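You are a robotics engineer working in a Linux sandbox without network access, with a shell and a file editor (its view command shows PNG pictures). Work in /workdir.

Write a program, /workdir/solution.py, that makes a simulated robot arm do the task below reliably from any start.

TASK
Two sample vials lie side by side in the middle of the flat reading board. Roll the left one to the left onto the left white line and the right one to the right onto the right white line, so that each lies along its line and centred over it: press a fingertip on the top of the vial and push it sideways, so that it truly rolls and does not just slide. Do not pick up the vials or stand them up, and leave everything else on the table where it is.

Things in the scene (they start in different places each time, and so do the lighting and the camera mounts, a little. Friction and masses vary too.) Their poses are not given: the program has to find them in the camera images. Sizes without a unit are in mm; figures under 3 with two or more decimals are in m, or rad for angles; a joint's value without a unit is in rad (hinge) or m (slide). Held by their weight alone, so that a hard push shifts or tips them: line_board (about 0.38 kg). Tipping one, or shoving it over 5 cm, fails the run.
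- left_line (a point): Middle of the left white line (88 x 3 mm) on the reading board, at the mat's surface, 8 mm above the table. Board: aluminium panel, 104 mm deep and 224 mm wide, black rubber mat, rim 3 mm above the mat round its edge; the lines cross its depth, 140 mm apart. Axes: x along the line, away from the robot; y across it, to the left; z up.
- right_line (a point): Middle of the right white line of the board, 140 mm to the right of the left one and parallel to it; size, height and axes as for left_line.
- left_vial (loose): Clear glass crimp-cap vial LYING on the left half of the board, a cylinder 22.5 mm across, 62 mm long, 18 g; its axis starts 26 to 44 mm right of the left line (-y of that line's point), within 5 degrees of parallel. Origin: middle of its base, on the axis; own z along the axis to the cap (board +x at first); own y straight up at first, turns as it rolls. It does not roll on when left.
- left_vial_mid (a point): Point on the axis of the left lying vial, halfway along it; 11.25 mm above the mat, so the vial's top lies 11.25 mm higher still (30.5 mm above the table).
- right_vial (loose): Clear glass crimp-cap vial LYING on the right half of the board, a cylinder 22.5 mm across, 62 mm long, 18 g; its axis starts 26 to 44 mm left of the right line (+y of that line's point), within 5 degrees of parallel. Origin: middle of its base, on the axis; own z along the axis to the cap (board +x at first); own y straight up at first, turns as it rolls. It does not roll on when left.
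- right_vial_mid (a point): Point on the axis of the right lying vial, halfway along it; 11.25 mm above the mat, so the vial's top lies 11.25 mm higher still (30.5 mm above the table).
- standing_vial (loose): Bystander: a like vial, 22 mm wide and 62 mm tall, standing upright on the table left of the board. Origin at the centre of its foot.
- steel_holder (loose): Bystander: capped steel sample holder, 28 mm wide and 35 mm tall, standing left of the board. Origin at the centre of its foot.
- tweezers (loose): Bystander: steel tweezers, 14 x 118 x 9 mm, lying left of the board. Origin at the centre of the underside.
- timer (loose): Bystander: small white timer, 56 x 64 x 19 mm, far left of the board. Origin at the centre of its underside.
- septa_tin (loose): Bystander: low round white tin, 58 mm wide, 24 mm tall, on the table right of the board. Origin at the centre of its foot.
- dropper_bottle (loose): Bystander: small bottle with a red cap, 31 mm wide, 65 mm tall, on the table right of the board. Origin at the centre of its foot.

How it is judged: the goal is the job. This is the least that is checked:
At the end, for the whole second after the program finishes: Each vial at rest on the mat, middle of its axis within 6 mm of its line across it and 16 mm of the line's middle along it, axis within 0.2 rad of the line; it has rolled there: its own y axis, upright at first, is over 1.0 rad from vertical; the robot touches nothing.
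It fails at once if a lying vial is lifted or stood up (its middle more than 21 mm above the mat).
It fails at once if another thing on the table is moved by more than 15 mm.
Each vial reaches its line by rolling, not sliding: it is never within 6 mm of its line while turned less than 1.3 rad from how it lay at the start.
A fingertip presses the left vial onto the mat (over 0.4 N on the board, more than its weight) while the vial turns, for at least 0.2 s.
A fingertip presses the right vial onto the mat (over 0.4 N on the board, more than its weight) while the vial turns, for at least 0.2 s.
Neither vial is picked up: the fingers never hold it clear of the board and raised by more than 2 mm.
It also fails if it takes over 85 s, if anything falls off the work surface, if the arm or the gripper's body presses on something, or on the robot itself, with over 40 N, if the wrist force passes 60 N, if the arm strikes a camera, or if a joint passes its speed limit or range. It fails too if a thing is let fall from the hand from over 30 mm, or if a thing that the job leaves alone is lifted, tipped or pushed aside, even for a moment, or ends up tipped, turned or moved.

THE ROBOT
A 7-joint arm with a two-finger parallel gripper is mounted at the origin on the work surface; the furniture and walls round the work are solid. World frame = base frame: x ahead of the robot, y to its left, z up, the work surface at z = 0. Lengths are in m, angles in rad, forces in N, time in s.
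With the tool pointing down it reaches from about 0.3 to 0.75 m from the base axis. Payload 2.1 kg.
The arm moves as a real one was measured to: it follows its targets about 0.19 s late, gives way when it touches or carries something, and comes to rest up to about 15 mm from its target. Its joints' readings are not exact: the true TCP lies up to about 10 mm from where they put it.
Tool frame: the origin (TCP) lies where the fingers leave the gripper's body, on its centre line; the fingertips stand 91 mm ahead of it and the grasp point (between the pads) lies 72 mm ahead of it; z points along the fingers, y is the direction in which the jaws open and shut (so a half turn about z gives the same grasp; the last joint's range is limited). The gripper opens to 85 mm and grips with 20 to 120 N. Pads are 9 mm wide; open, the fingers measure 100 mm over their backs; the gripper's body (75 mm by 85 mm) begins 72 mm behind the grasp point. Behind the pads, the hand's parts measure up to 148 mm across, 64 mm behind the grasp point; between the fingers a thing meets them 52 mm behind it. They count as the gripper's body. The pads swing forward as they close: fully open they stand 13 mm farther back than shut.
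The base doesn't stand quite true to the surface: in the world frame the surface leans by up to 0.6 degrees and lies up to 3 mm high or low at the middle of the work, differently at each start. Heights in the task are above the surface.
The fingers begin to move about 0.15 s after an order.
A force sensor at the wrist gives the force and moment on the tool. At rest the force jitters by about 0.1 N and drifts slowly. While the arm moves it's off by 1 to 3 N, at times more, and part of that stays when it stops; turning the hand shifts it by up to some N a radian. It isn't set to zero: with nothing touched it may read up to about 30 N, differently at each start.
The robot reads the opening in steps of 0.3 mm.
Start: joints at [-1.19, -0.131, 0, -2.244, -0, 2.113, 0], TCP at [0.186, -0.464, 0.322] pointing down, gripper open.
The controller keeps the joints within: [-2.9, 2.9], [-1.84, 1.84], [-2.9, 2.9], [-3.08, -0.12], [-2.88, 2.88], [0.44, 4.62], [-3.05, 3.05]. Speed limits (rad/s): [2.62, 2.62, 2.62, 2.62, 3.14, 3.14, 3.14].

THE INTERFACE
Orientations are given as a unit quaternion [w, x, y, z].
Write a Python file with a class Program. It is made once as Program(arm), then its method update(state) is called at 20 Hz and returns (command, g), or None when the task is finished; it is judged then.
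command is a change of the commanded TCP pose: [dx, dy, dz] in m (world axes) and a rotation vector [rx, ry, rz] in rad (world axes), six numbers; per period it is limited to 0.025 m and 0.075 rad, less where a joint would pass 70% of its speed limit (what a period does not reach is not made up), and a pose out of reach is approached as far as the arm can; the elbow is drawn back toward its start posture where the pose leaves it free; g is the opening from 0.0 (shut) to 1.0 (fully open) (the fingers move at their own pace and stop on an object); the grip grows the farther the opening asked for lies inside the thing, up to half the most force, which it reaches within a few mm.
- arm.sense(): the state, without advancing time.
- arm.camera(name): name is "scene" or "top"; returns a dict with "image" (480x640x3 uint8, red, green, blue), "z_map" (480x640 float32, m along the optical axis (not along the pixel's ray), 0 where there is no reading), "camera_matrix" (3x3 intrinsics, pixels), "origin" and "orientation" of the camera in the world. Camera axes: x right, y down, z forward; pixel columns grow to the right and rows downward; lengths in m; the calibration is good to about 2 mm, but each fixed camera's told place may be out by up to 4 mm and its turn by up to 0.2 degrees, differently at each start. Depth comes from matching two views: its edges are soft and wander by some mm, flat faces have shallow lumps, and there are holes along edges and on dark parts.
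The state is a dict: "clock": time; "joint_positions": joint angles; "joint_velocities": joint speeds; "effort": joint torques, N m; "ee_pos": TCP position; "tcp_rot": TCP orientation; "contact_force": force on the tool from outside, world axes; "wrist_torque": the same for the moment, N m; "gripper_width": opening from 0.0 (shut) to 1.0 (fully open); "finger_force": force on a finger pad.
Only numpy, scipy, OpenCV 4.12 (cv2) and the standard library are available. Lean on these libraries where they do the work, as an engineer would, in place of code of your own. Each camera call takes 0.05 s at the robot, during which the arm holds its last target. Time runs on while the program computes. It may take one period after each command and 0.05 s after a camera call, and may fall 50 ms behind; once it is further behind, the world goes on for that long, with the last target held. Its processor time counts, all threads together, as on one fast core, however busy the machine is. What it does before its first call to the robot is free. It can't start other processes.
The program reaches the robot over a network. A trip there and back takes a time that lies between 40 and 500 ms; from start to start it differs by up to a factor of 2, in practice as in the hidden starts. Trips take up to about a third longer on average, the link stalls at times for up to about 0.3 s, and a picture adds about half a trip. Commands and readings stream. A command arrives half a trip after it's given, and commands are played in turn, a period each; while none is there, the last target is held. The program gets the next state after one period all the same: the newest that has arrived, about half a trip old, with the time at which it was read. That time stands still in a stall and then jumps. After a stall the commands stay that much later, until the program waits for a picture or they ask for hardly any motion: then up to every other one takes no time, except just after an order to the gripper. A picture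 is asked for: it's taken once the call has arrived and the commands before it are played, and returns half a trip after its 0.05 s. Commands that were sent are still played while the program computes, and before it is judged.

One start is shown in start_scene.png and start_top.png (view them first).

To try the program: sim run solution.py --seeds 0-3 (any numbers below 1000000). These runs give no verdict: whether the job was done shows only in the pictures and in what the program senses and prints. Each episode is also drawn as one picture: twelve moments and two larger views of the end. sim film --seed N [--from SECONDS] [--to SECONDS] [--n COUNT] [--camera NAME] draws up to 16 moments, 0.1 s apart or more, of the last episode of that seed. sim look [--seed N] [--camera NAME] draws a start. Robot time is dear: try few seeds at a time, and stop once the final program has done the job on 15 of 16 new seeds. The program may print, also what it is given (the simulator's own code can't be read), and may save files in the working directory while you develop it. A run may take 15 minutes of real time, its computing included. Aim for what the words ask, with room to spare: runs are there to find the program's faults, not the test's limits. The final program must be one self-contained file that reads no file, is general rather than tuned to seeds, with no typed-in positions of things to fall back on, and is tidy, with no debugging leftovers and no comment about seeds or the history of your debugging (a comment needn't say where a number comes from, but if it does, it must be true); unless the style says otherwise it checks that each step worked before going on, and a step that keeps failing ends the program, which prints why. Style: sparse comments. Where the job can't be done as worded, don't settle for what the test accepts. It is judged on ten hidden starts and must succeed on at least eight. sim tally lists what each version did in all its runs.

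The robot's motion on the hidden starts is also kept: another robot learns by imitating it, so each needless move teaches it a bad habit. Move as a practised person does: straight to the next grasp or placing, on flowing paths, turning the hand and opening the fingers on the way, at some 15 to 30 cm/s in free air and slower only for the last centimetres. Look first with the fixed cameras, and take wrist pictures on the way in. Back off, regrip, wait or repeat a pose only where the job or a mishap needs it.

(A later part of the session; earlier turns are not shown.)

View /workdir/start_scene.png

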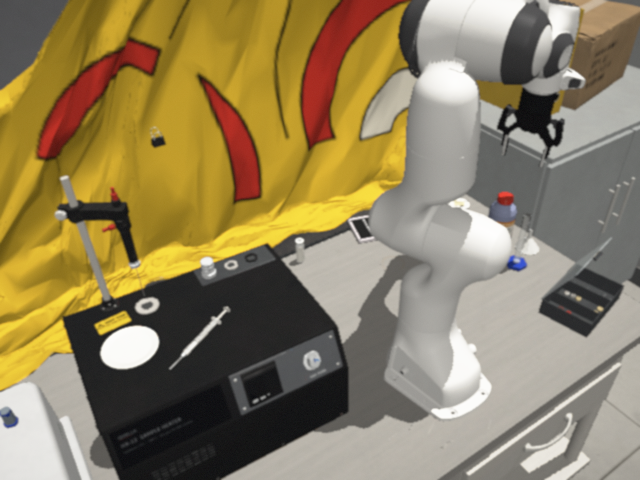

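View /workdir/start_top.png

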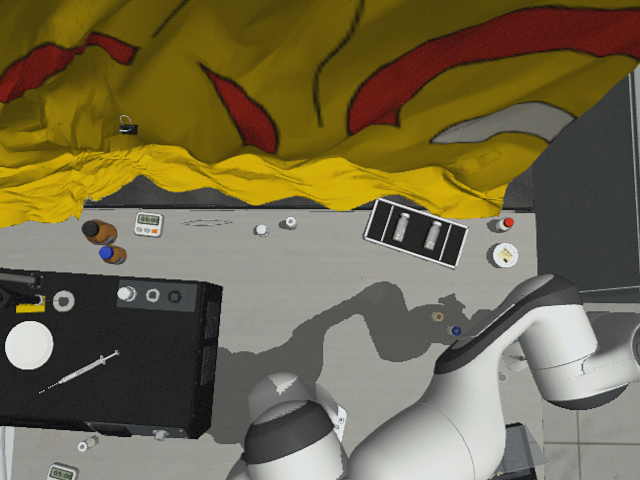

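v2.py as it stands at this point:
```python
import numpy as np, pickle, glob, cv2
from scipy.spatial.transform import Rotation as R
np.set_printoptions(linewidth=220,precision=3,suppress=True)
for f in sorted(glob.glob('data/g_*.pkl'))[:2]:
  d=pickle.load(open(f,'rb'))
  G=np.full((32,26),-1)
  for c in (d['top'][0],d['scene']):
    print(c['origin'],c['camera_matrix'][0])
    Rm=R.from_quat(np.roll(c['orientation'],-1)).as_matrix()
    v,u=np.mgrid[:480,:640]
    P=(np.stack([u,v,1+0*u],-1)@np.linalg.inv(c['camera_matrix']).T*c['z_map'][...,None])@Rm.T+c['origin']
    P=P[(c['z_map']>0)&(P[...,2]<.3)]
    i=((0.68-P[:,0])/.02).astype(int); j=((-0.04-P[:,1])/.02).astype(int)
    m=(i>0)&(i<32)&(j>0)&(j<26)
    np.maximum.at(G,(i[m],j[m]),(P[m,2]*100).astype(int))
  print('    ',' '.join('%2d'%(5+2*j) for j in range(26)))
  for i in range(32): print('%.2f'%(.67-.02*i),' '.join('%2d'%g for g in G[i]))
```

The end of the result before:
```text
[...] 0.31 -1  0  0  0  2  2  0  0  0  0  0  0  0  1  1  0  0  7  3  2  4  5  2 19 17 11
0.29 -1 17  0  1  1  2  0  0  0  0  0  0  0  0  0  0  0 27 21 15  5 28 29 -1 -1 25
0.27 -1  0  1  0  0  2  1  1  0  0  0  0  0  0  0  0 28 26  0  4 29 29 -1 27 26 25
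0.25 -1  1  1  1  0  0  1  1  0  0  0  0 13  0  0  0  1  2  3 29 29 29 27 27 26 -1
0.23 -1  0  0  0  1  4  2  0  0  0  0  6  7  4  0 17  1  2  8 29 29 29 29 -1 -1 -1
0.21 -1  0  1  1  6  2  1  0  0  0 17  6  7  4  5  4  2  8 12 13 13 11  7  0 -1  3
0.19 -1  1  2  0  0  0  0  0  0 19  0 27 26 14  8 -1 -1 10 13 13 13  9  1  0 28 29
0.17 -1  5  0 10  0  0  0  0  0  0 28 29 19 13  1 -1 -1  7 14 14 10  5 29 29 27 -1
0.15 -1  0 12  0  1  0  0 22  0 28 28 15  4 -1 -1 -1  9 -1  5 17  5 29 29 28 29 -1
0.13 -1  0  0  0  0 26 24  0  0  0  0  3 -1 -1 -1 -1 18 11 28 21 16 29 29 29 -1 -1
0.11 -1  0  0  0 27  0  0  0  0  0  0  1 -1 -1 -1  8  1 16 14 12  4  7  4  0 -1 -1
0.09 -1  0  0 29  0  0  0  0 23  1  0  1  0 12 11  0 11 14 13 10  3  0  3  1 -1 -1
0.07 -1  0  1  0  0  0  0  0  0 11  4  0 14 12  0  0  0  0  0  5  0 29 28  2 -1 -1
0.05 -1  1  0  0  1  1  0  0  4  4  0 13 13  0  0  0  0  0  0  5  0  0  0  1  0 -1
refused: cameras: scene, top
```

```bash
cd /workdir; cat > per.py <<'E'
import cv2
import numpy as np
from scipy.optimize import least_squares
from scipy.spatial.transform import Rotation
from scipy.special import expit

MAT_Z = 0.008
BOARD_HALF = (0.052, 0.112)
LINE_Y = 0.070
RADIUS = 0.01125
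LENGTH = 0.062


class Failure(Exception):
    pass


def rotation(quat):
    return Rotation.from_quat(np.roll(quat, -1))


def grid(xs, ys, z):
    x, y = np.meshgrid(xs, ys, indexing="ij")
    return np.stack([x, y, np.full_like(x, z)], -1)


def band(t, half, blur=0.0008):
    return expit((t + half) / blur) - expit((t - half) / blur)


class Frame:
    def __init__(self, x=0.0, y=0.0, yaw=0.0):
        self.origin = np.array([x, y, 0.0])
        self.yaw = yaw
        self.axes = Rotation.from_euler("z", yaw).as_matrix()

    def to_world(self, p):
        return np.asarray(p) @ self.axes.T + self.origin

    def to_local(self, p):
        return (p - self.origin) @ self.axes


class Picture:
    def __init__(self, shot):
        self.grey = cv2.cvtColor(shot["image"], cv2.COLOR_RGB2GRAY).astype(np.float32)
        self.origin = np.asarray(shot["origin"])
        self.projection = rotation(shot["orientation"]).as_matrix() @ np.transpose(shot["camera_matrix"])

    def sample(self, points):
        p = ((points - self.origin) @ self.projection)
        from scipy.ndimage import map_coordinates
        return map_coordinates(self.grey, [p[..., 1] / p[..., 2], p[..., 0] / p[..., 2]], order=1, output=float)


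def board_pattern(p):
    x, y = p[..., 0], p[..., 1]
    panel = band(x, BOARD_HALF[0]) * band(y, BOARD_HALF[1])
    mat = band(x, BOARD_HALF[0] - 0.004) * band(y, BOARD_HALF[1] - 0.004)
    lines = band(x, 0.044) * band(np.abs(y) - LINE_Y, 0.0015)
    return 0.5 * (1 - panel) + panel - mat + lines


def find_board(picture):
    step = 0.003
    table = grid(np.arange(0.15, 0.8, step), np.arange(-0.6, 0.6, step), MAT_Z)
    plan = picture.sample(table).astype(np.float32)
    patch = grid(np.arange(-36, 37) * step, np.arange(-43, 44) * step, MAT_Z)
    best = (-1.0,)
    for yaw in np.arange(-0.7, 0.71, 0.07):
        p = Frame(yaw=yaw).to_local(patch)
        inside = np.all(np.abs(p[..., :2]) < BOARD_HALF, axis=-1)
        inside &= (np.abs(p[..., 0]) > 0.04) | (np.abs(p[..., 1]) > 0.058)
        pattern = board_pattern(p)
        kernel = (pattern - pattern[inside].mean()) * inside
        score = cv2.matchTemplate(plan, kernel.astype(np.float32), cv2.TM_CCORR)
        _, peak, _, (j, i) = cv2.minMaxLoc(score)
        best = max(best, (peak, *table[i + 36, j + 43, :2], yaw))
    p = grid(np.arange(-0.051, 0.0511, 0.0015), np.arange(-0.111, 0.1111, 0.0015), MAT_Z)
    p = p[(np.abs(p[..., 0]) > 0.042) | (np.abs(p[..., 1]) > 0.06)]
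    pattern = board_pattern(p)
    pattern = (pattern - pattern.mean()) / pattern.std()

    def misfit(pose):
        seen = picture.sample(Frame(*pose).to_world(p))
        return (seen - seen.mean()) / seen.std() - pattern

    fit = least_squares(misfit, best[1:], x_scale=[0.001, 0.001, 0.01], method='lm', max_nfev=80)
    print('board',fit.x,1-fit.cost/len(p))
    return Frame(*fit.x)
E
cat > t.py <<'E'
from per import *
import pickle,glob,time
o=[]
for f in sorted(glob.glob('data/g_*.pkl')):
    d=pickle.load(open(f,'rb'))
    for c in d['top'][:2]:
        t=time.process_time();P=Picture(c);B=find_board(P);print(time.process_time()-t)
    im=P.sample(B.to_world(grid(np.arange(.06,-.06,-.0004),np.arange(.12,-.12,-.0004),MAT_Z))).astype('u1')
    im=cv2.cvtColor(im,8)
    for y in(125,475): im[::3,y]=(0,0,255)
    cv2.rectangle(im,(20,20),(580,280),(0,255,0));o.append(im)
cv2.imwrite('a.png',np.vstack([np.hstack(o[i:i+2]) for i in(0,2,4)]))
E
python3 t.py
```

View /workdir/a.png

```text
board [ 0.40385319 -0.21305884 -0.28076626] 0.8627017432782657
0.07089057900000006
board [ 0.40385123 -0.21305728 -0.28072644] 0.8630112977657671
0.05736957399999998
board [ 0.39502242 -0.24798823 -0.32833408] 0.8972059990479474
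0.05341130000000005
board [ 0.39502504 -0.24798945 -0.32838574] 0.8973404717006378
0.04996962799999993
board [ 0.38742244 -0.25673113 -0.20326701] 0.9013027033686034
0.05281857999999984
board [ 0.38741971 -0.25672814 -0.20335718] 0.9012945149055824
0.05065150099999993
board [ 0.4039536  -0.25142149 -0.3488918 ] 0.9077407799756927
0.05112950100000013
board [ 0.40395458 -0.2514237  -0.34887325] 0.907361572203847
0.045187262000000006
board [ 0.40420097 -0.23351414 -0.33150692] 0.8899756756412766
0.04901532299999989
board [ 0.40420102 -0.23350978 -0.33150654] 0.8900598205034241
0.05070059100000002
board [ 0.3957781  -0.1987199  -0.11273362] 0.8915623825635595
0.05193921700000015
board [ 0.39578167 -0.19871259 -0.11271191] 0.8913214352034846
0.04966413199999997
```

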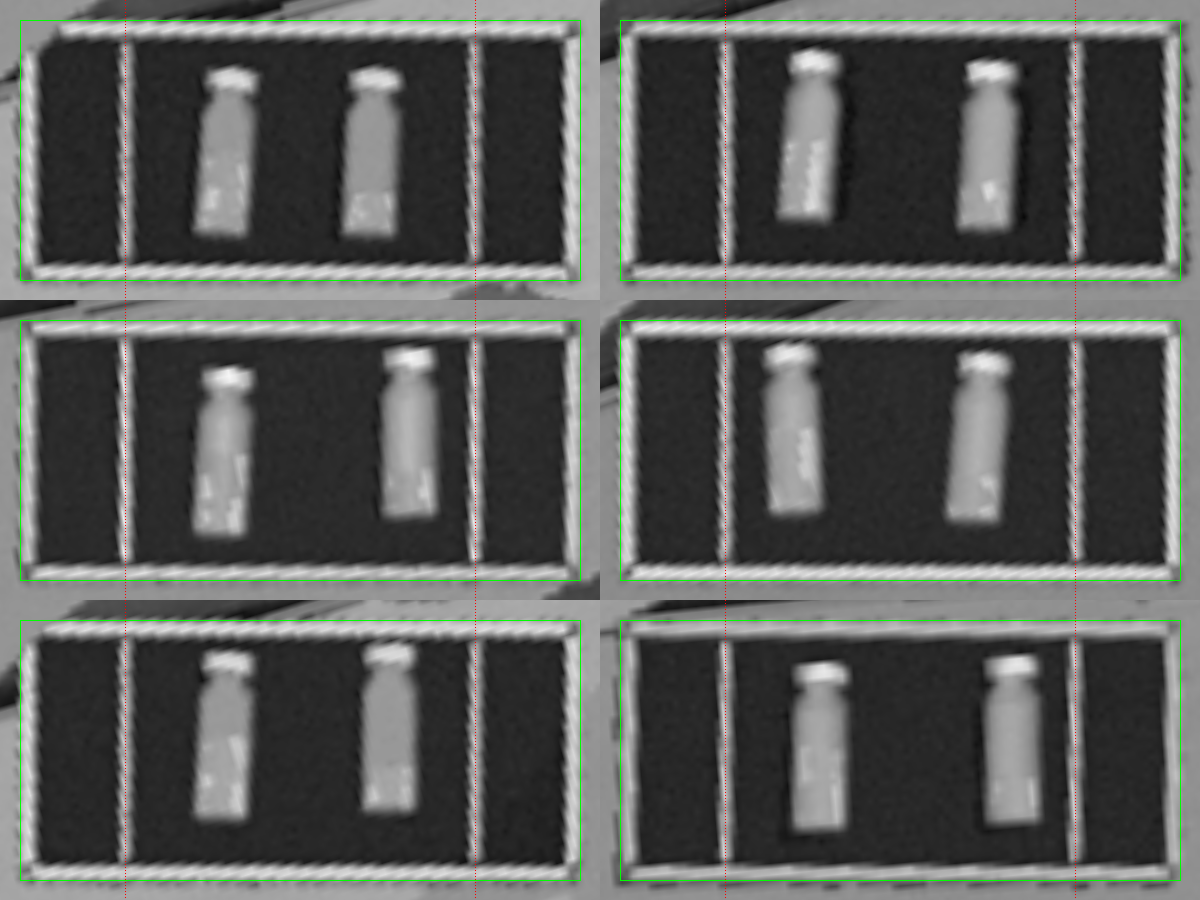

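```bash
cd /workdir; cat per.py > e1.py; cat >> e1.py <<'E'
import pickle
TIP=np.array([0,0,0.091])
class Program:
    def __init__(s,arm):
        s.arm=arm; s.gen=s.run(); s.log=[]; s.pics=[]
    def update(s,st):
        s.st=st
        c=next(s.gen,None)
        s.log.append((st,s.p.copy(),s.r.as_matrix()))
        if c is None:
            pickle.dump((s.log,s.pics,(*s.B.origin[:2],s.B.yaw)),open('data/e1.pkl','wb')); return None
        return c,0.0
    def cmd(s,p,r):
        d=np.r_[p-r.apply(TIP)-s.p+s.r.apply(TIP),(r*s.r.inv()).as_rotvec()]
        s.p,s.r=p,r
        return d
    def move(s,p,r,T):
        p=s.B.to_world(p);p0,r0=s.p,s.r; w=(r*r0.inv()).as_rotvec(); n=int(T*20)
        for i in range(1,n+1):
            u=i/n;u=u*u*(3-2*u)
            yield s.cmd(p0+(p-p0)*u,Rotation.from_rotvec(w*u)*r0)
    def wait(s,T):
        for i in range(int(T*20)): yield np.zeros(6)
    def pic(s): s.pics.append((s.arm.camera('top'),s.arm.camera('scene'),s.arm.sense()))
    def run(s):
        s.r=rotation(s.st['tcp_rot']); s.p=s.st['ee_pos']+s.r.apply(TIP)
        s.B=B=find_board(Picture(s.arm.camera('top')))
        H=lambda t:Rotation.from_euler('ZYX',[B.yaw,-np.radians(t),np.pi])
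        yield from s.move([0,0,.08],H(0),2.2); yield from s.wait(1); s.pic()
        yield from s.move([0,0,.05],H(15),1); yield from s.wait(1); s.pic()
        yield from s.move([0,0,.05],H(30),1); yield from s.wait(1); s.pic()
        yield from s.move([0,.04,.05],H(30),2); yield from s.wait(1); s.pic()
        yield from s.move([0,0,.05],H(30),2); yield from s.wait(1)
        f0=s.st['contact_force'][2]
        for i in range(120):
            if s.st['contact_force'][2]-f0>8:break
            yield s.cmd(s.p-[0,0,.0006],s.r)
        yield from s.wait(1); s.pic()
        yield from s.move([0,0,.05],H(30),2); yield from s.wait(.5)
E
sim run e1.py --seeds 2; cat > l1.py <<'E'
from per import *
import pickle
np.set_printoptions(linewidth=200,precision=1,suppress=True,floatmode='fixed')
log,pics,b=pickle.load(open('data/e1.pkl','rb'));B=Frame(*b)
for st,p,r in log[::3]:
    R=rotation(st['tcp_rot']);t=st['ee_pos']+R.apply([0,0,.091])
    print('%.2f'%st['clock'],B.to_local(p)*1e3,B.to_local(t)*1e3,(st['contact_force']-log[0][0]['contact_force'])@B.axes,(st['wrist_torque']-log[0][0]['wrist_torque'])@B.axes*100,np.degrees((R*Rotation.from_matrix(r).inv()).as_rotvec()))
o=[]
for c,s,st in pics:
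    R=rotation(st['tcp_rot']);t=st['ee_pos']+R.apply([0,0,.091]);row=[]
    print(st['joint_positions'])
    for k in c,s:
        P=Picture(k);q=(t-P.origin)@P.projection;u,v=q[:2]/q[2];U,V=int(u),int(v)
        im=cv2.resize(k['image'][V-25:V+25,U-50:U+50,::-1],None,fx=6,fy=6,interpolation=cv2.INTER_CUBIC)
        cv2.circle(im,(int((u-U+50.5)*6),int((v-V+25.5)*6)),2,(0,0,255),-1);row.append(im)
    o.append(np.hstack(row))
cv2.imwrite('a.png',np.vstack(o))
E
python3 l1.py; ls pics
```

View /workdir/a.png

```text
seed 2: ran (25.27 s)
  peaks (forces smoothed over 0.04 s; joint_speed as a share of its limit): {'wrist_N': 11.47, 'joint_speed': 0.7}
  printed:
    board [ 0.39502242 -0.24798823 -0.32833408] 0.8972059990479474
seed 2 drawn, picture: /workdir/pics/film_7_2.png
1 run
0.00 [-128.0 -271.8  230.5] [-128.2 -272.2  230.8] [0.0 0.0 0.0] [0.0 0.0 0.0] [ 0.0  0.0 -0.1]
0.30 [-125.2 -265.8  227.3] [-128.2 -272.2  230.8] [ 0.1 -0.1  0.0] [ 0.9 -0.6 -0.3] [ 0.0  0.0 -1.2]
0.44 [-119.5 -253.7  220.5] [-128.2 -272.2  230.8] [ 0.1 -0.1 -0.2] [-0.4 -0.8  0.0] [ 0.0  0.0 -3.4]
0.60 [-111.4 -236.4  210.9] [-127.3 -269.3  229.1] [-0.4 -0.6 -0.0] [-5.5  1.2  0.7] [ 0.2  0.1 -6.2]
0.75 [-101.3 -214.9  199.1] [-122.7 -259.1  223.3] [ 0.1 -0.8 -0.0] [-3.5  1.3  0.4] [ 0.6  0.4 -8.6]
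0.90 [ -89.7 -190.4  185.5] [-113.6 -243.7  213.3] [ 0.3 -0.8  0.4] [-1.0 -0.7  0.1] [  0.8   0.7 -10.2]
1.05 [ -77.1 -163.8  170.7] [-102.6 -223.9  200.5] [ 0.3 -0.7  0.3] [ 0.8  0.6 -0.3] [  0.8   1.0 -11.4]
1.20 [ -64.1 -136.1  155.4] [ -90.7 -200.5  186.4] [-0.6 -0.6 -0.1] [ 2.1  0.7 -1.0] [  0.7   1.2 -12.1]
1.34 [ -51.1 -108.4  140.1] [ -79.4 -175.7  173.0] [ 0.3 -0.7 -1.0] [ 5.5  3.2 -0.7] [  0.5   1.4 -12.6]
1.50 [-38.5 -81.8 125.3] [ -66.9 -145.9  158.7] [ 0.8 -0.4 -0.8] [ 9.4  5.1 -1.6] [  0.2   1.4 -12.1]
1.65 [-27.0 -57.2 111.7] [ -55.9 -117.8  146.2] [-0.1  0.1  0.0] [12.3  7.9 -2.2] [ -0.1   1.3 -11.7]
1.80 [-16.9 -35.8  99.8] [-44.7 -91.3 133.1] [-0.2  0.0 -0.1] [13.3 10.9 -2.3] [ -0.3   1.1 -10.8]
1.95 [ -8.7 -18.5  90.2] [-33.4 -65.6 119.5] [-0.9 -0.0 -0.2] [15.3 12.5 -2.7] [-0.3  1.0 -9.5]
2.10 [-3.0 -6.3 83.5] [-22.9 -42.1 106.8] [ 0.3  0.4 -0.5] [16.0 14.2 -3.1] [-0.1  0.8 -7.7]
2.25 [-0.2 -0.4 80.2] [-14.5 -22.4  95.9] [-0.4 -0.2 -0.0] [16.4 15.6 -3.6] [ 0.2  0.6 -5.6]
2.40 [ 0.0  0.0 80.0] [-9.1 -7.6 87.3] [-0.2  0.4  0.1] [16.3 16.6 -2.8] [ 0.4  0.5 -3.3]
2.55 [ 0.0  0.0 80.0] [-6.4  1.3 81.8] [-0.1  0.3 -0.3] [16.7 18.0 -4.2] [ 0.6  0.4 -1.9]
2.70 [ 0.0  0.0 80.0] [-5.5  4.4 80.0] [ 0.1 -0.1  0.2] [14.5 19.1 -3.9] [ 0.7  0.4 -1.3]
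2.85 [ 0.0  0.0 80.0] [-5.4  4.0 80.0] [-0.0  0.1  0.1] [12.6 19.9 -4.3] [ 0.6  0.4 -1.2]
3.00 [ 0.0  0.0 80.0] [-5.6  3.2 80.0] [ 0.2 -0.0  0.2] [11.8 20.4 -3.8] [ 0.6  0.4 -1.2]
3.15 [ 0.0  0.0 80.0] [-5.6  3.1 80.0] [0.4 0.1 0.0] [12.3 19.4 -3.8] [ 0.6  0.4 -1.2]
3.30 [ 0.0  0.0 80.0] [-5.6  3.2 80.0] [0.2 0.0 0.0] [12.2 19.6 -3.7] [ 0.6  0.4 -1.2]
3.87 [ 0.0  0.0 78.2] [-5.6  3.2 80.0] [ 0.4 -0.1  0.2] [12.0 20.3 -4.3] [ 0.9  1.3 -1.2]
4.02 [ 0.0  0.0 73.5] [-5.4  3.1 80.0] [-0.0 -0.0 -0.3] [13.1 21.3 -3.0] [ 1.7  3.4 -1.2]
4.17 [ 0.0  0.0 67.2] [-2.0  1.8 80.5] [-0.5 -0.1  0.3] [12.5 20.1 -3.8] [ 2.3  5.8 -1.1]
4.32 [ 0.0  0.0 60.6] [ 1.8 -0.8 77.5] [0.5 0.3 0.6] [12.8 23.2 -2.7] [ 2.4  7.3 -0.8]
4.47 [ 0.0  0.0 54.7] [ 2.9 -1.3 70.3] [-0.2  0.5  0.3] [13.7 29.8 -4.0] [ 2.4  7.5 -0.6]
4.62 [ 0.0  0.0 50.8] [ 2.3 -0.3 62.7] [ 0.3 -0.2  0.6] [14.0 38.9 -3.3] [ 2.3  6.4 -0.6]
4.77 [ 0.0  0.0 50.0] [ 1.5  0.8 56.7] [ 0.2  0.5 -0.0] [14.0 44.0 -3.3] [ 1.7  3.8 -0.6]
4.92 [ 0.0  0.0 50.0] [-0.2  0.5 52.1] [-0.2 -0.2 -0.3] [13.5 51.6 -3.5] [ 1.2  1.7 -0.6]
5.07 [ 0.0  0.0 50.0] [-1.7 -0.2 49.6] [-0.4 -0.1 -0.4] [12.7 53.8 -3.1] [ 0.9  0.9 -0.5]
5.22 [ 0.0  0.0 50.0] [-1.2 -0.1 49.7] [-0.2 -0.0 -0.1] [12.0 50.7 -3.3] [ 0.7  0.7 -0.5]
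5.37 [ 0.0  0.0 50.0] [-0.7  0.7 49.9] [-0.2  0.2 -0.0] [13.4 51.1 -2.8] [ 0.7  0.6 -0.4]
5.52 [ 0.0  0.0 50.0] [-0.4  1.4 50.0] [-0.3  0.1  0.4] [13.5 50.7 -2.6] [ 0.7  0.6 -0.4]
5.67 [ 0.0  0.0 50.0] [-0.3  1.6 50.0] [-0.1 -0.1  0.1] [13.1 52.0 -3.9] [ 0.7  0.6 -0.4]
6.22 [ 0.0  0.0 50.0] [-0.4  1.5 50.0] [-0.2  0.1  0.3] [12.0 52.6 -3.3] [ 0.8  1.0 -0.4]
6.38 [ 0.0  0.0 50.0] [-0.4  1.5 50.0] [-0.2  0.1  0.3] [13.4 51.9 -3.2] [ 1.5  2.8 -0.4]
6.53 [ 0.0  0.0 50.0] [ 0.5  0.8 50.6] [0.8 0.1 0.2] [14.4 50.8 -3.1] [ 2.3  5.1 -0.5]
6.68 [ 0.0  0.0 50.0] [ 1.8  0.0 51.7] [-0.1 -0.1 -0.3] [10.4 54.3 -3.1] [ 3.2  6.4 -0.7]
6.83 [ 0.0  0.0 50.0] [ 1.0  1.9 51.9] [0.6 0.0 0.4] [11.7 57.7 -2.8] [ 3.7  7.1 -0.7]
6.98 [ 0.0  0.0 50.0] [-3.7  4.1 51.3] [0.2 0.1 0.3] [14.4 68.5 -1.3] [ 3.6  7.3 -0.6]
7.13 [ 0.0  0.0 50.0] [-6.5  4.0 51.7] [0.2 0.2 0.3] [12.4 72.3 -1.7] [ 3.4  6.0 -1.3]
7.28 [ 0.0  0.0 50.0] [-7.2  2.8 51.9] [-0.7 -0.1  0.5] [12.8 77.6 -2.2] [ 2.7  3.9 -1.5]
7.43 [ 0.0  0.0 50.0] [-6.5 -1.3 51.5] [-0.2 -0.1  0.2] [12.7 80.4 -2.6] [ 1.5  3.0 -0.8]
7.58 [ 0.0  0.0 50.0] [-4.8 -4.5 51.2] [ 0.0 -0.1  0.2] [11.1 79.3 -4.1] [ 1.0  2.9 -0.6]
7.73 [ 0.0  0.0 50.0] [-3.8 -3.5 50.9] [-0.0 -0.0 -0.2] [13.8 77.9 -2.3] [ 0.9  3.0 -0.4]
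7.88 [ 0.0  0.0 50.0] [-3.5 -2.4 50.8] [-0.2 -0.1 -0.0] [16.1 78.8 -1.7] [ 0.8  3.0 -0.2]
8.03 [ 0.0  0.0 50.0] [-3.5 -2.4 50.8] [0.0 0.0 0.1] [15.3 77.9 -2.2] [ 0.8  3.1 -0.1]
8.18 [ 0.0  0.1 50.0] [-3.4 -2.7 50.7] [ 0.0 -0.2  0.0] [14.1 78.9 -2.2] [ 0.7  3.1 -0.1]
8.76 [ 0.0  1.1 50.0] [-3.2 -2.8 50.7] [-0.1  0.0 -0.1] [15.1 78.7 -2.2] [ 0.7  3.1 -0.0]
8.90 [ 0.0  3.2 50.0] [-3.2 -2.9 50.7] [ 0.1  0.1 -0.2] [14.4 79.1 -2.0] [ 0.7  3.0 -0.1]
9.05 [-0.0  6.3 50.0] [-3.1 -2.6 50.7] [ 0.2 -0.2 -0.0] [13.1 78.8 -3.3] [0.6 3.1 0.0]
9.21 [-0.0  9.9 50.0] [-2.9 -0.5 50.6] [ 0.2 -0.2 -0.3] [13.9 79.9 -2.0] [0.7 3.0 0.0]
9.36 [ 0.0 14.1 50.0] [-2.8  3.0 50.3] [0.2 0.1 0.4] [13.4 78.5 -2.9] [ 0.9  3.0 -0.1]
9.50 [ 0.0 18.5 50.0] [-2.8  7.3 49.9] [ 0.1 -0.3 -0.2] [13.0 78.6 -2.8] [ 1.1  2.9 -0.2]
9.62 [-0.0 23.0 50.0] [-2.8 11.0 49.6] [-0.2 -0.1 -0.0] [12.7 79.0 -2.8] [ 1.3  2.8 -0.1]
9.81 [-0.0 27.3 50.0] [-2.4 17.2 49.3] [-0.1 -0.0 -0.3] [12.5 79.0 -2.3] [ 1.4  2.6 -0.1]
9.96 [ 0.0 31.4 50.0] [-2.1 21.0 49.3] [ 0.0 -0.4 -0.2] [12.3 78.9 -2.3] [1.5 2.5 0.0]
10.11 [-0.0 34.8 50.0] [-1.8 24.7 49.3] [ 0.1 -0.2 -0.2] [11.6 80.2 -2.2] [1.6 2.4 0.0]
10.26 [-0.0 37.6 50.0] [-1.4 29.4 49.2] [ 0.1 -0.4  0.1] [12.0 79.5 -2.3] [1.7 2.2 0.1]
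10.41 [-0.0 39.4 50.0] [-1.1 33.8 49.3] [-0.1 -0.0  0.2] [11.8 80.1 -2.0] [1.8 2.1 0.2]
10.56 [-0.0 40.0 50.0] [-1.1 37.3 49.4] [ 0.0 -0.0  0.0] [11.3 79.1 -1.8] [1.8 2.1 0.2]
10.70 [-0.0 40.0 50.0] [-1.0 39.7 49.5] [0.2 0.6 0.0] [11.5 80.1 -1.8] [1.8 2.0 0.2]
10.86 [-0.0 40.0 50.0] [-0.9 41.3 49.6] [-0.1  0.0  0.1] [12.1 80.9 -1.3] [1.8 2.0 0.2]
11.00 [-0.0 40.0 50.0] [-0.8 41.6 49.7] [ 0.2 -0.0 -0.1] [12.6 80.4 -1.3] [1.8 2.0 0.3]
11.15 [-0.0 40.0 50.0] [-0.8 41.2 49.9] [ 0.1 -0.1 -0.2] [11.8 80.2 -2.4] [1.7 2.1 0.3]
11.31 [-0.0 40.0 50.0] [-0.7 40.8 50.1] [ 0.1 -0.1  0.4] [11.7 80.6 -2.0] [1.6 2.1 0.3]
11.46 [-0.0 40.0 50.0] [-0.7 40.7 50.2] [-0.1 -0.0  0.1] [12.5 80.5 -2.2] [1.6 2.1 0.3]
11.60 [-0.0 39.9 50.0] [-0.6 40.6 50.3] [-0.1 -0.1  0.1] [11.5 79.6 -1.6] [1.5 2.1 0.3]
12.24 [-0.0 38.9 50.0] [-0.4 40.4 50.7] [ 0.3 -0.1  0.1] [12.0 80.3 -1.2] [1.4 2.1 0.3]
12.40 [-0.0 36.8 50.0] [-0.4 40.1 50.7] [0.2 0.0 0.3] [12.4 80.8 -1.1] [1.4 2.1 0.3]
12.54 [ 0.0 33.7 50.0] [-0.5 39.4 50.8] [0.1 0.0 0.1] [13.4 80.6 -1.3] [1.3 2.1 0.3]
12.70 [ 0.0 30.1 50.0] [-0.7 37.7 50.9] [ 0.2 -0.3  0.4] [12.6 80.5 -1.1] [1.3 2.1 0.1]
12.85 [-0.0 25.9 50.0] [-0.9 34.7 51.1] [-0.3  0.5  0.5] [13.6 80.5 -1.7] [ 1.2  2.2 -0.1]
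13.00 [-0.0 21.5 50.0] [-0.8 30.1 51.5] [ 0.1  0.1 -0.1] [14.3 79.9 -1.6] [0.8 2.3 0.0]
13.15 [ 0.0 17.0 50.0] [-0.4 25.2 52.0] [0.2 0.1 0.3] [13.7 80.4 -2.8] [0.5 2.4 0.1]
13.30 [-0.0 12.7 50.0] [ 0.0 20.7 52.4] [-0.4  0.4  0.3] [13.9 80.9 -2.3] [0.3 2.6 0.1]
13.45 [-0.0  8.6 50.0] [ 0.7 16.8 52.6] [-0.4 -0.1  0.1] [14.3 79.2 -2.6] [0.2 2.7 0.1]
13.60 [ 0.0  5.2 50.0] [ 1.4 13.1 52.7] [-0.2 -0.1  0.0] [15.4 80.4 -2.3] [0.1 2.7 0.1]
13.75 [ 0.0  2.4 50.0] [ 2.0  8.9 52.7] [ 0.1  0.2 -0.2] [15.9 80.5 -2.5] [0.1 2.7 0.1]
13.90 [ 0.0  0.6 50.0] [ 2.4  4.8 52.7] [0.2 0.4 0.2] [15.5 79.4 -1.1] [0.0 2.7 0.1]
14.04 [ 0.0  0.0 50.0] [ 2.6  1.7 52.7] [-0.1  0.2 -0.1] [15.7 80.2 -2.0] [0.0 2.7 0.0]
14.20 [ 0.0  0.0 50.0] [ 2.6 -0.8 52.6] [0.1 0.1 0.1] [15.2 80.1 -2.2] [0.0 2.7 0.0]
14.35 [ 0.0  0.0 50.0] [ 2.6 -2.3 52.6] [-0.1  0.2  0.1] [15.4 79.9 -2.4] [ 0.0  2.7 -0.0]
14.50 [ 0.0  0.0 50.0] [ 2.5 -2.9 52.6] [0.0 0.1 0.0] [14.7 80.1 -2.5] [ 0.0  2.6 -0.1]
14.65 [ 0.0  0.0 50.0] [ 2.5 -3.3 52.6] [0.1 0.3 0.2] [15.9 80.6 -1.7] [ 0.1  2.6 -0.1]
14.80 [ 0.0  0.0 50.0] [ 2.4 -3.7 52.6] [-0.0  0.3 -0.1] [15.2 80.2 -1.8] [ 0.1  2.6 -0.2]
14.95 [ 0.0  0.0 50.0] [ 2.4 -3.8 52.6] [-0.1  0.4  0.0] [14.6 80.5 -2.1] [ 0.1  2.6 -0.2]
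15.10 [ 0.0  0.0 49.4] [ 2.4 -3.7 52.5] [-0.3  0.5  0.1] [14.9 79.3 -2.4] [ 0.1  2.6 -0.2]
15.24 [ 0.0  0.0 47.6] [ 2.3 -3.6 52.5] [-0.1  0.3  0.0] [15.5 80.2 -3.1] [ 0.1  2.6 -0.2]
15.40 [ 0.0  0.0 45.8] [ 2.3 -3.5 52.3] [-0.1  0.4  0.3] [15.2 79.9 -1.8] [ 0.1  2.6 -0.2]
15.55 [ 0.0  0.0 44.0] [ 1.9 -3.3 51.2] [-0.1  0.4  0.4] [13.5 80.0 -3.1] [ 0.2  2.6 -0.2]
15.70 [ 0.0  0.0 42.2] [ 1.1 -3.0 49.2] [0.0 0.2 0.5] [14.7 79.8 -2.1] [ 0.4  2.8 -0.1]
15.85 [ 0.0  0.0 40.4] [ 0.0 -2.4 47.0] [-0.3  0.3  0.4] [14.6 79.1 -3.5] [ 0.6  2.9 -0.2]
16.00 [ 0.0  0.0 38.6] [-1.4 -1.4 44.7] [-0.2 -0.1  0.3] [13.1 79.5 -2.9] [ 0.8  3.0 -0.3]
16.14 [ 0.0  0.0 36.8] [-2.7 -0.5 42.7] [-0.3  0.1  0.3] [13.4 78.5 -1.8] [ 0.9  3.1 -0.3]
16.30 [ 0.0  0.0 35.0] [-3.9  0.7 40.7] [0.2 0.2 0.3] [14.6 79.3 -1.8] [ 1.0  3.1 -0.2]
16.45 [ 0.0  0.0 33.2] [-4.3  1.0 39.0] [ 0.1  0.2 -0.1] [14.6 79.1 -1.9] [ 1.1  3.1 -0.2]
16.60 [ 0.0  0.0 31.4] [-4.3  0.3 37.3] [-0.0  0.1  0.2] [14.1 78.7 -2.1] [ 1.1  3.0 -0.2]
16.75 [ 0.0  0.0 29.6] [-4.3 -0.8 35.6] [-0.1 -0.1  0.2] [13.4 79.0 -1.4] [ 1.2  3.0 -0.3]
16.79 [ 0.0  0.0 27.8] [-4.3 -1.0 35.1] [ 0.0 -0.2  0.0] [13.2 79.3 -3.0] [ 1.2  2.9 -0.3]
17.05 [ 0.0  0.0 26.0] [-4.3 -1.4 32.2] [-0.0  0.0 -0.1] [14.3 79.0 -2.4] [ 1.2  2.9 -0.3]
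17.20 [ 0.0  0.0 24.2] [-4.1 -1.2 31.3] [-0.1  0.1 -0.0] [14.1 79.2 -2.0] [ 1.2  3.0 -0.3]
17.35 [ 0.0  0.0 22.4] [-4.0 -1.0 30.0] [-0.2  0.5  0.2] [13.7 79.1 -2.0] [ 1.2  2.9 -0.3]
17.50 [ 0.0  0.0 20.6] [-4.1 -0.9 28.4] [ 0.2  0.0 -0.3] [14.3 78.4 -2.5] [ 1.2  2.9 -0.3]
17.65 [ 0.0  0.0 18.8] [-4.1 -0.9 26.5] [ 0.2 -0.1  0.2] [14.1 79.0 -2.3] [ 1.3  2.9 -0.3]
17.80 [ 0.0  0.0 17.0] [-4.1 -0.8 24.7] [-0.0 -0.1  0.2] [13.2 79.2 -2.6] [ 1.3  2.9 -0.3]
17.95 [ 0.0  0.0 15.2] [-4.1 -0.7 22.9] [-0.2 -0.1  0.1] [13.8 78.4 -2.2] [ 1.3  2.9 -0.3]
18.09 [ 0.0  0.0 13.4] [-4.1 -0.7 21.2] [0.2 0.1 0.2] [12.8 78.2 -1.4] [ 1.3  2.9 -0.3]
18.25 [ 0.0  0.0 11.6] [-4.1 -0.6 19.3] [0.0 0.4 0.7] [12.8 79.4 -2.0] [ 1.3  2.9 -0.3]
18.40 [0.0 0.0 9.8] [-4.0 -0.6 17.6] [-0.1  0.3  0.2] [12.7 79.5 -2.1] [ 1.3  2.9 -0.3]
18.55 [0.0 0.0 8.0] [-4.0 -0.5 15.8] [-0.3  0.4 -0.2] [14.2 79.2 -2.8] [ 1.4  2.9 -0.2]
18.70 [0.0 0.0 6.2] [-4.0 -0.4 14.0] [ 0.1 -0.1  0.4] [13.4 79.5 -1.9] [ 1.4  2.9 -0.2]
18.85 [0.0 0.0 4.4] [-4.0 -0.4 12.2] [0.1 0.3 0.1] [12.9 78.8 -2.7] [ 1.4  2.9 -0.2]
18.97 [0.0 0.0 2.6] [-4.0 -0.3 10.8] [-0.1  0.6  0.1] [13.8 79.6 -2.8] [ 1.4  2.9 -0.2]
19.15 [0.0 0.0 0.8] [-3.7 -0.4 10.0] [-1.6  0.5  2.5] [22.6 86.6  2.6] [ 1.3  2.9 -0.3]
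19.30 [ 0.0  0.0 -1.0] [-3.5 -0.4  9.9] [-1.8  0.7  4.2] [24.9 73.0  2.1] [ 1.3  2.8 -0.3]
19.45 [ 0.0  0.0 -2.8] [-3.1 -0.5  9.8] [-2.0  0.7  5.4] [25.7 62.4  4.7] [ 1.3  2.6 -0.4]
19.60 [ 0.0  0.0 -4.6] [-2.6 -0.5  9.7] [-2.6  0.6  6.7] [25.9 52.4  3.5] [ 1.3  2.4 -0.4]
19.74 [ 0.0  0.0 -6.4] [-2.1 -0.6  9.6] [-2.9  0.5  7.8] [26.5 43.7  3.3] [ 1.3  2.3 -0.4]
19.90 [ 0.0  0.0 -6.4] [-1.3 -0.7  9.5] [-3.2  0.6  9.0] [26.1 34.5  4.4] [ 1.2  2.1 -0.5]
20.05 [ 0.0  0.0 -6.4] [-0.5 -0.8  9.5] [-3.2  0.5 10.4] [27.2 23.0  4.2] [ 1.2  2.0 -0.5]
20.20 [ 0.0  0.0 -6.4] [ 0.3 -0.9  9.4] [-3.5  0.7 10.9] [28.7 17.0  5.0] [ 1.2  1.8 -0.5]
20.35 [ 0.0  0.0 -6.4] [ 0.7 -0.9  9.4] [-3.4  0.5 10.8] [29.3 16.1  6.0] [ 1.1  1.7 -0.5]
20.50 [ 0.0  0.0 -6.4] [ 1.0 -1.0  9.4] [-3.4  0.7 10.7] [30.1 16.5  6.0] [ 1.1  1.7 -0.4]
20.65 [ 0.0  0.0 -6.4] [ 1.3 -1.0  9.4] [-3.5  0.6 10.8] [31.2 16.0  6.2] [ 1.0  1.7 -0.3]
20.80 [ 0.0  0.0 -6.3] [ 1.5 -1.1  9.4] [-3.4  0.6 10.9] [32.1 15.5  7.0] [ 1.0  1.7 -0.3]
21.50 [ 0.0  0.0 -4.8] [ 2.1 -1.1  9.4] [-3.4  1.0 10.9] [33.8 15.1  7.2] [ 0.8  1.7 -0.1]
21.64 [ 0.0  0.0 -1.8] [ 2.1 -1.2  9.4] [-3.2  1.0 10.4] [35.7 17.9  7.7] [ 0.8  1.7 -0.1]
21.80 [0.0 0.0 2.4] [ 2.2 -1.2  9.5] [-3.0  0.7  9.0] [32.0 30.0  6.7] [ 0.8  1.7 -0.1]
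21.95 [0.0 0.0 7.6] [ 2.3 -1.2  9.6] [-2.4  0.5  6.6] [26.2 50.1  4.0] [ 0.7  1.7 -0.0]
22.10 [ 0.0  0.0 13.5] [ 2.3 -1.2  9.7] [-2.1  0.4  5.1] [23.4 61.8  3.8] [ 0.7  1.7 -0.0]
22.25 [ 0.0  0.0 19.7] [ 2.5 -1.3  9.8] [-1.8  0.5  3.8] [27.7 73.7  5.3] [0.7 1.8 0.1]
22.40 [ 0.0  0.0 26.0] [ 2.7 -1.6 10.1] [-0.5  0.6  0.9] [33.8 82.1  8.6] [0.8 2.0 0.3]
22.55 [ 0.0  0.0 32.2] [ 2.6 -3.5 11.8] [ 0.1 -0.1 -0.5] [13.2 82.6 -2.2] [0.7 2.4 0.3]
22.70 [ 0.0  0.0 37.8] [ 4.0 -5.5 16.8] [-0.1  0.0  0.4] [12.9 80.4 -2.8] [0.5 2.6 0.2]
22.85 [ 0.0  0.0 42.7] [ 5.8 -5.1 23.3] [-0.2  0.0 -0.3] [14.4 78.9 -2.7] [0.4 2.7 0.2]
23.00 [ 0.0  0.0 46.6] [ 6.3 -3.5 29.3] [-0.4 -0.2  0.3] [14.6 79.2 -2.5] [0.4 2.8 0.3]
23.15 [ 0.0  0.0 49.1] [ 6.2 -2.8 34.5] [-0.1 -0.2  0.5] [13.9 79.0 -1.9] [0.5 2.8 0.3]
23.30 [ 0.0  0.0 50.0] [ 6.0 -2.8 39.0] [-0.2  0.2  0.2] [14.2 79.2 -2.5] [0.5 2.7 0.3]
23.45 [ 0.0  0.0 50.0] [ 5.9 -2.6 42.4] [-0.1 -0.1  0.3] [13.5 79.7 -1.9] [0.6 2.6 0.3]
23.60 [ 0.0  0.0 50.0] [ 5.6 -2.1 44.3] [-0.2 -0.1  0.3] [14.2 80.0 -1.5] [0.7 2.6 0.3]
23.75 [ 0.0  0.0 50.0] [ 5.3 -1.8 44.9] [0.0 0.1 0.4] [13.6 81.3 -1.6] [0.8 2.5 0.3]
[-0.7  0.0  0.2 -2.5  0.0  2.5 -0.2]
[-0.6  0.0  0.1 -2.7  0.3  3.0 -0.5]
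[-0.5  0.1  0.1 -2.6  1.9  3.1 -2.0]
[-0.1  0.1 -0.2 -2.6  2.1  3.1 -2.1]
[ 0.1  0.2 -0.5 -2.6  2.2  2.9 -2.2]
film_7_2.png
```

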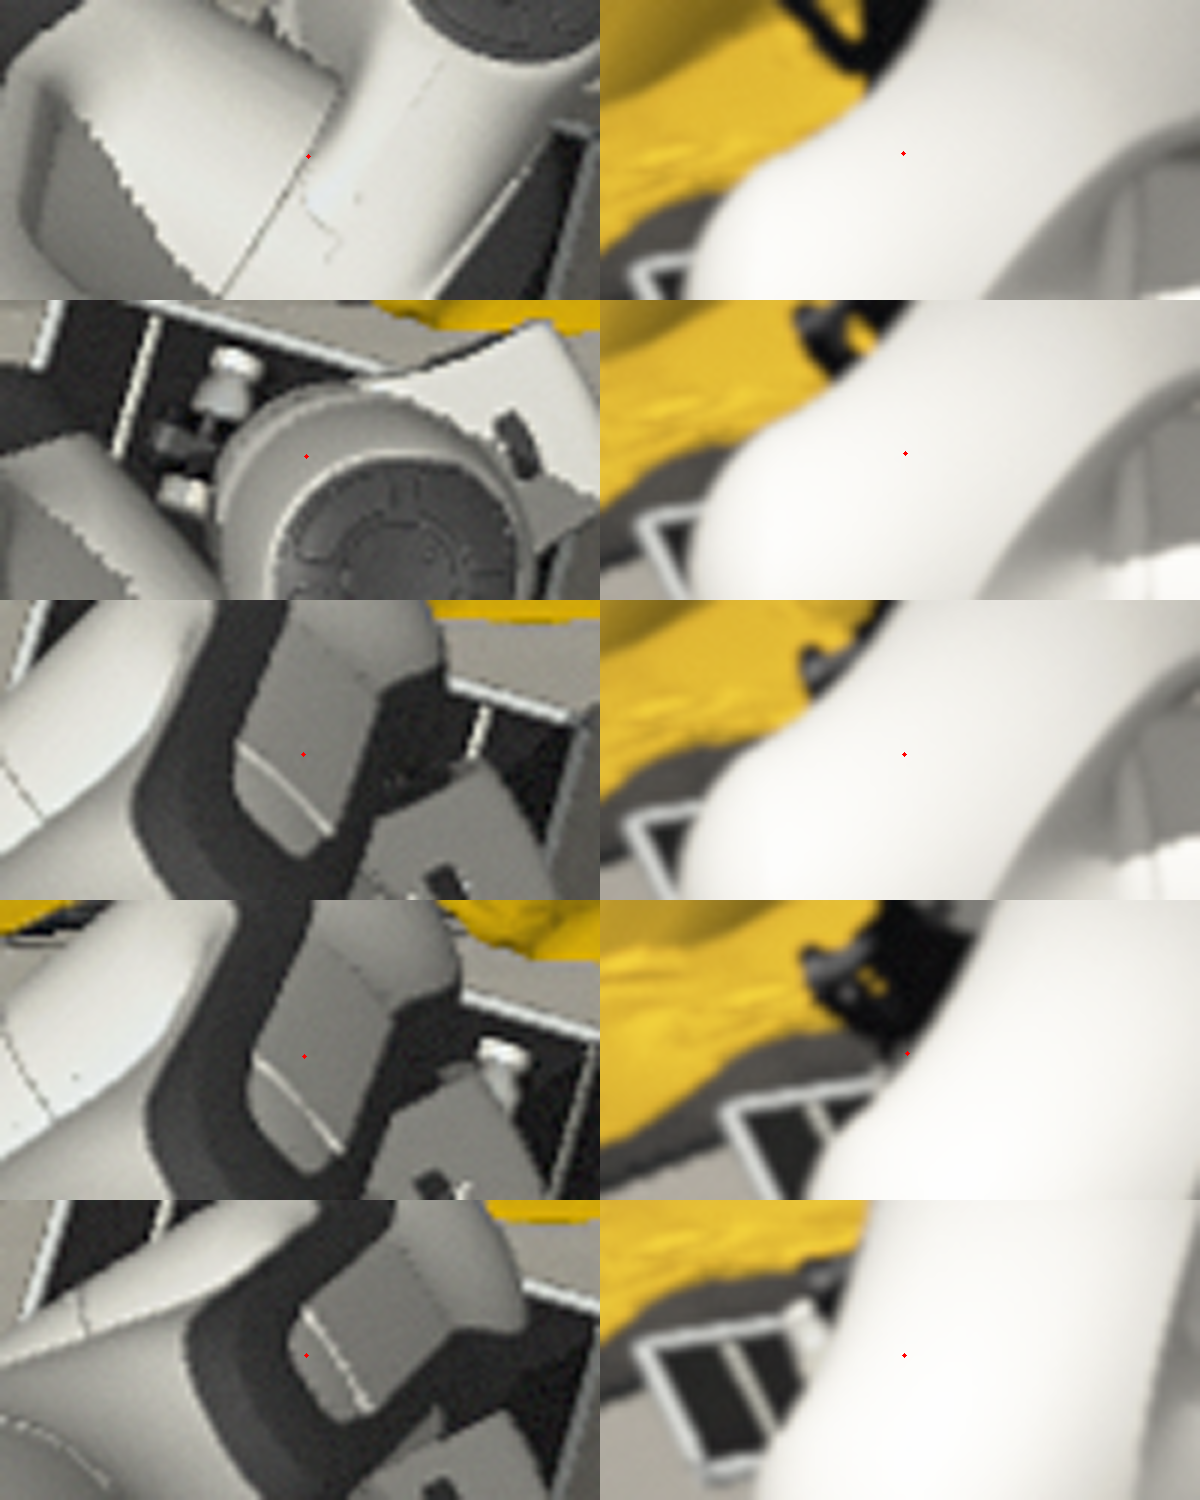

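View /workdir/pics/film_7_2.png

```bash
cd /workdir; python3 -c "
import pickle,cv2,numpy as np
log,pics,b=pickle.load(open('data/e1.pkl','rb'))
cv2.imwrite('b.png',np.vstack([np.hstack([c['image'],s['image']])[...,::-1] for c,s,_ in pics[:3]]))"
```

View /workdir/b.png

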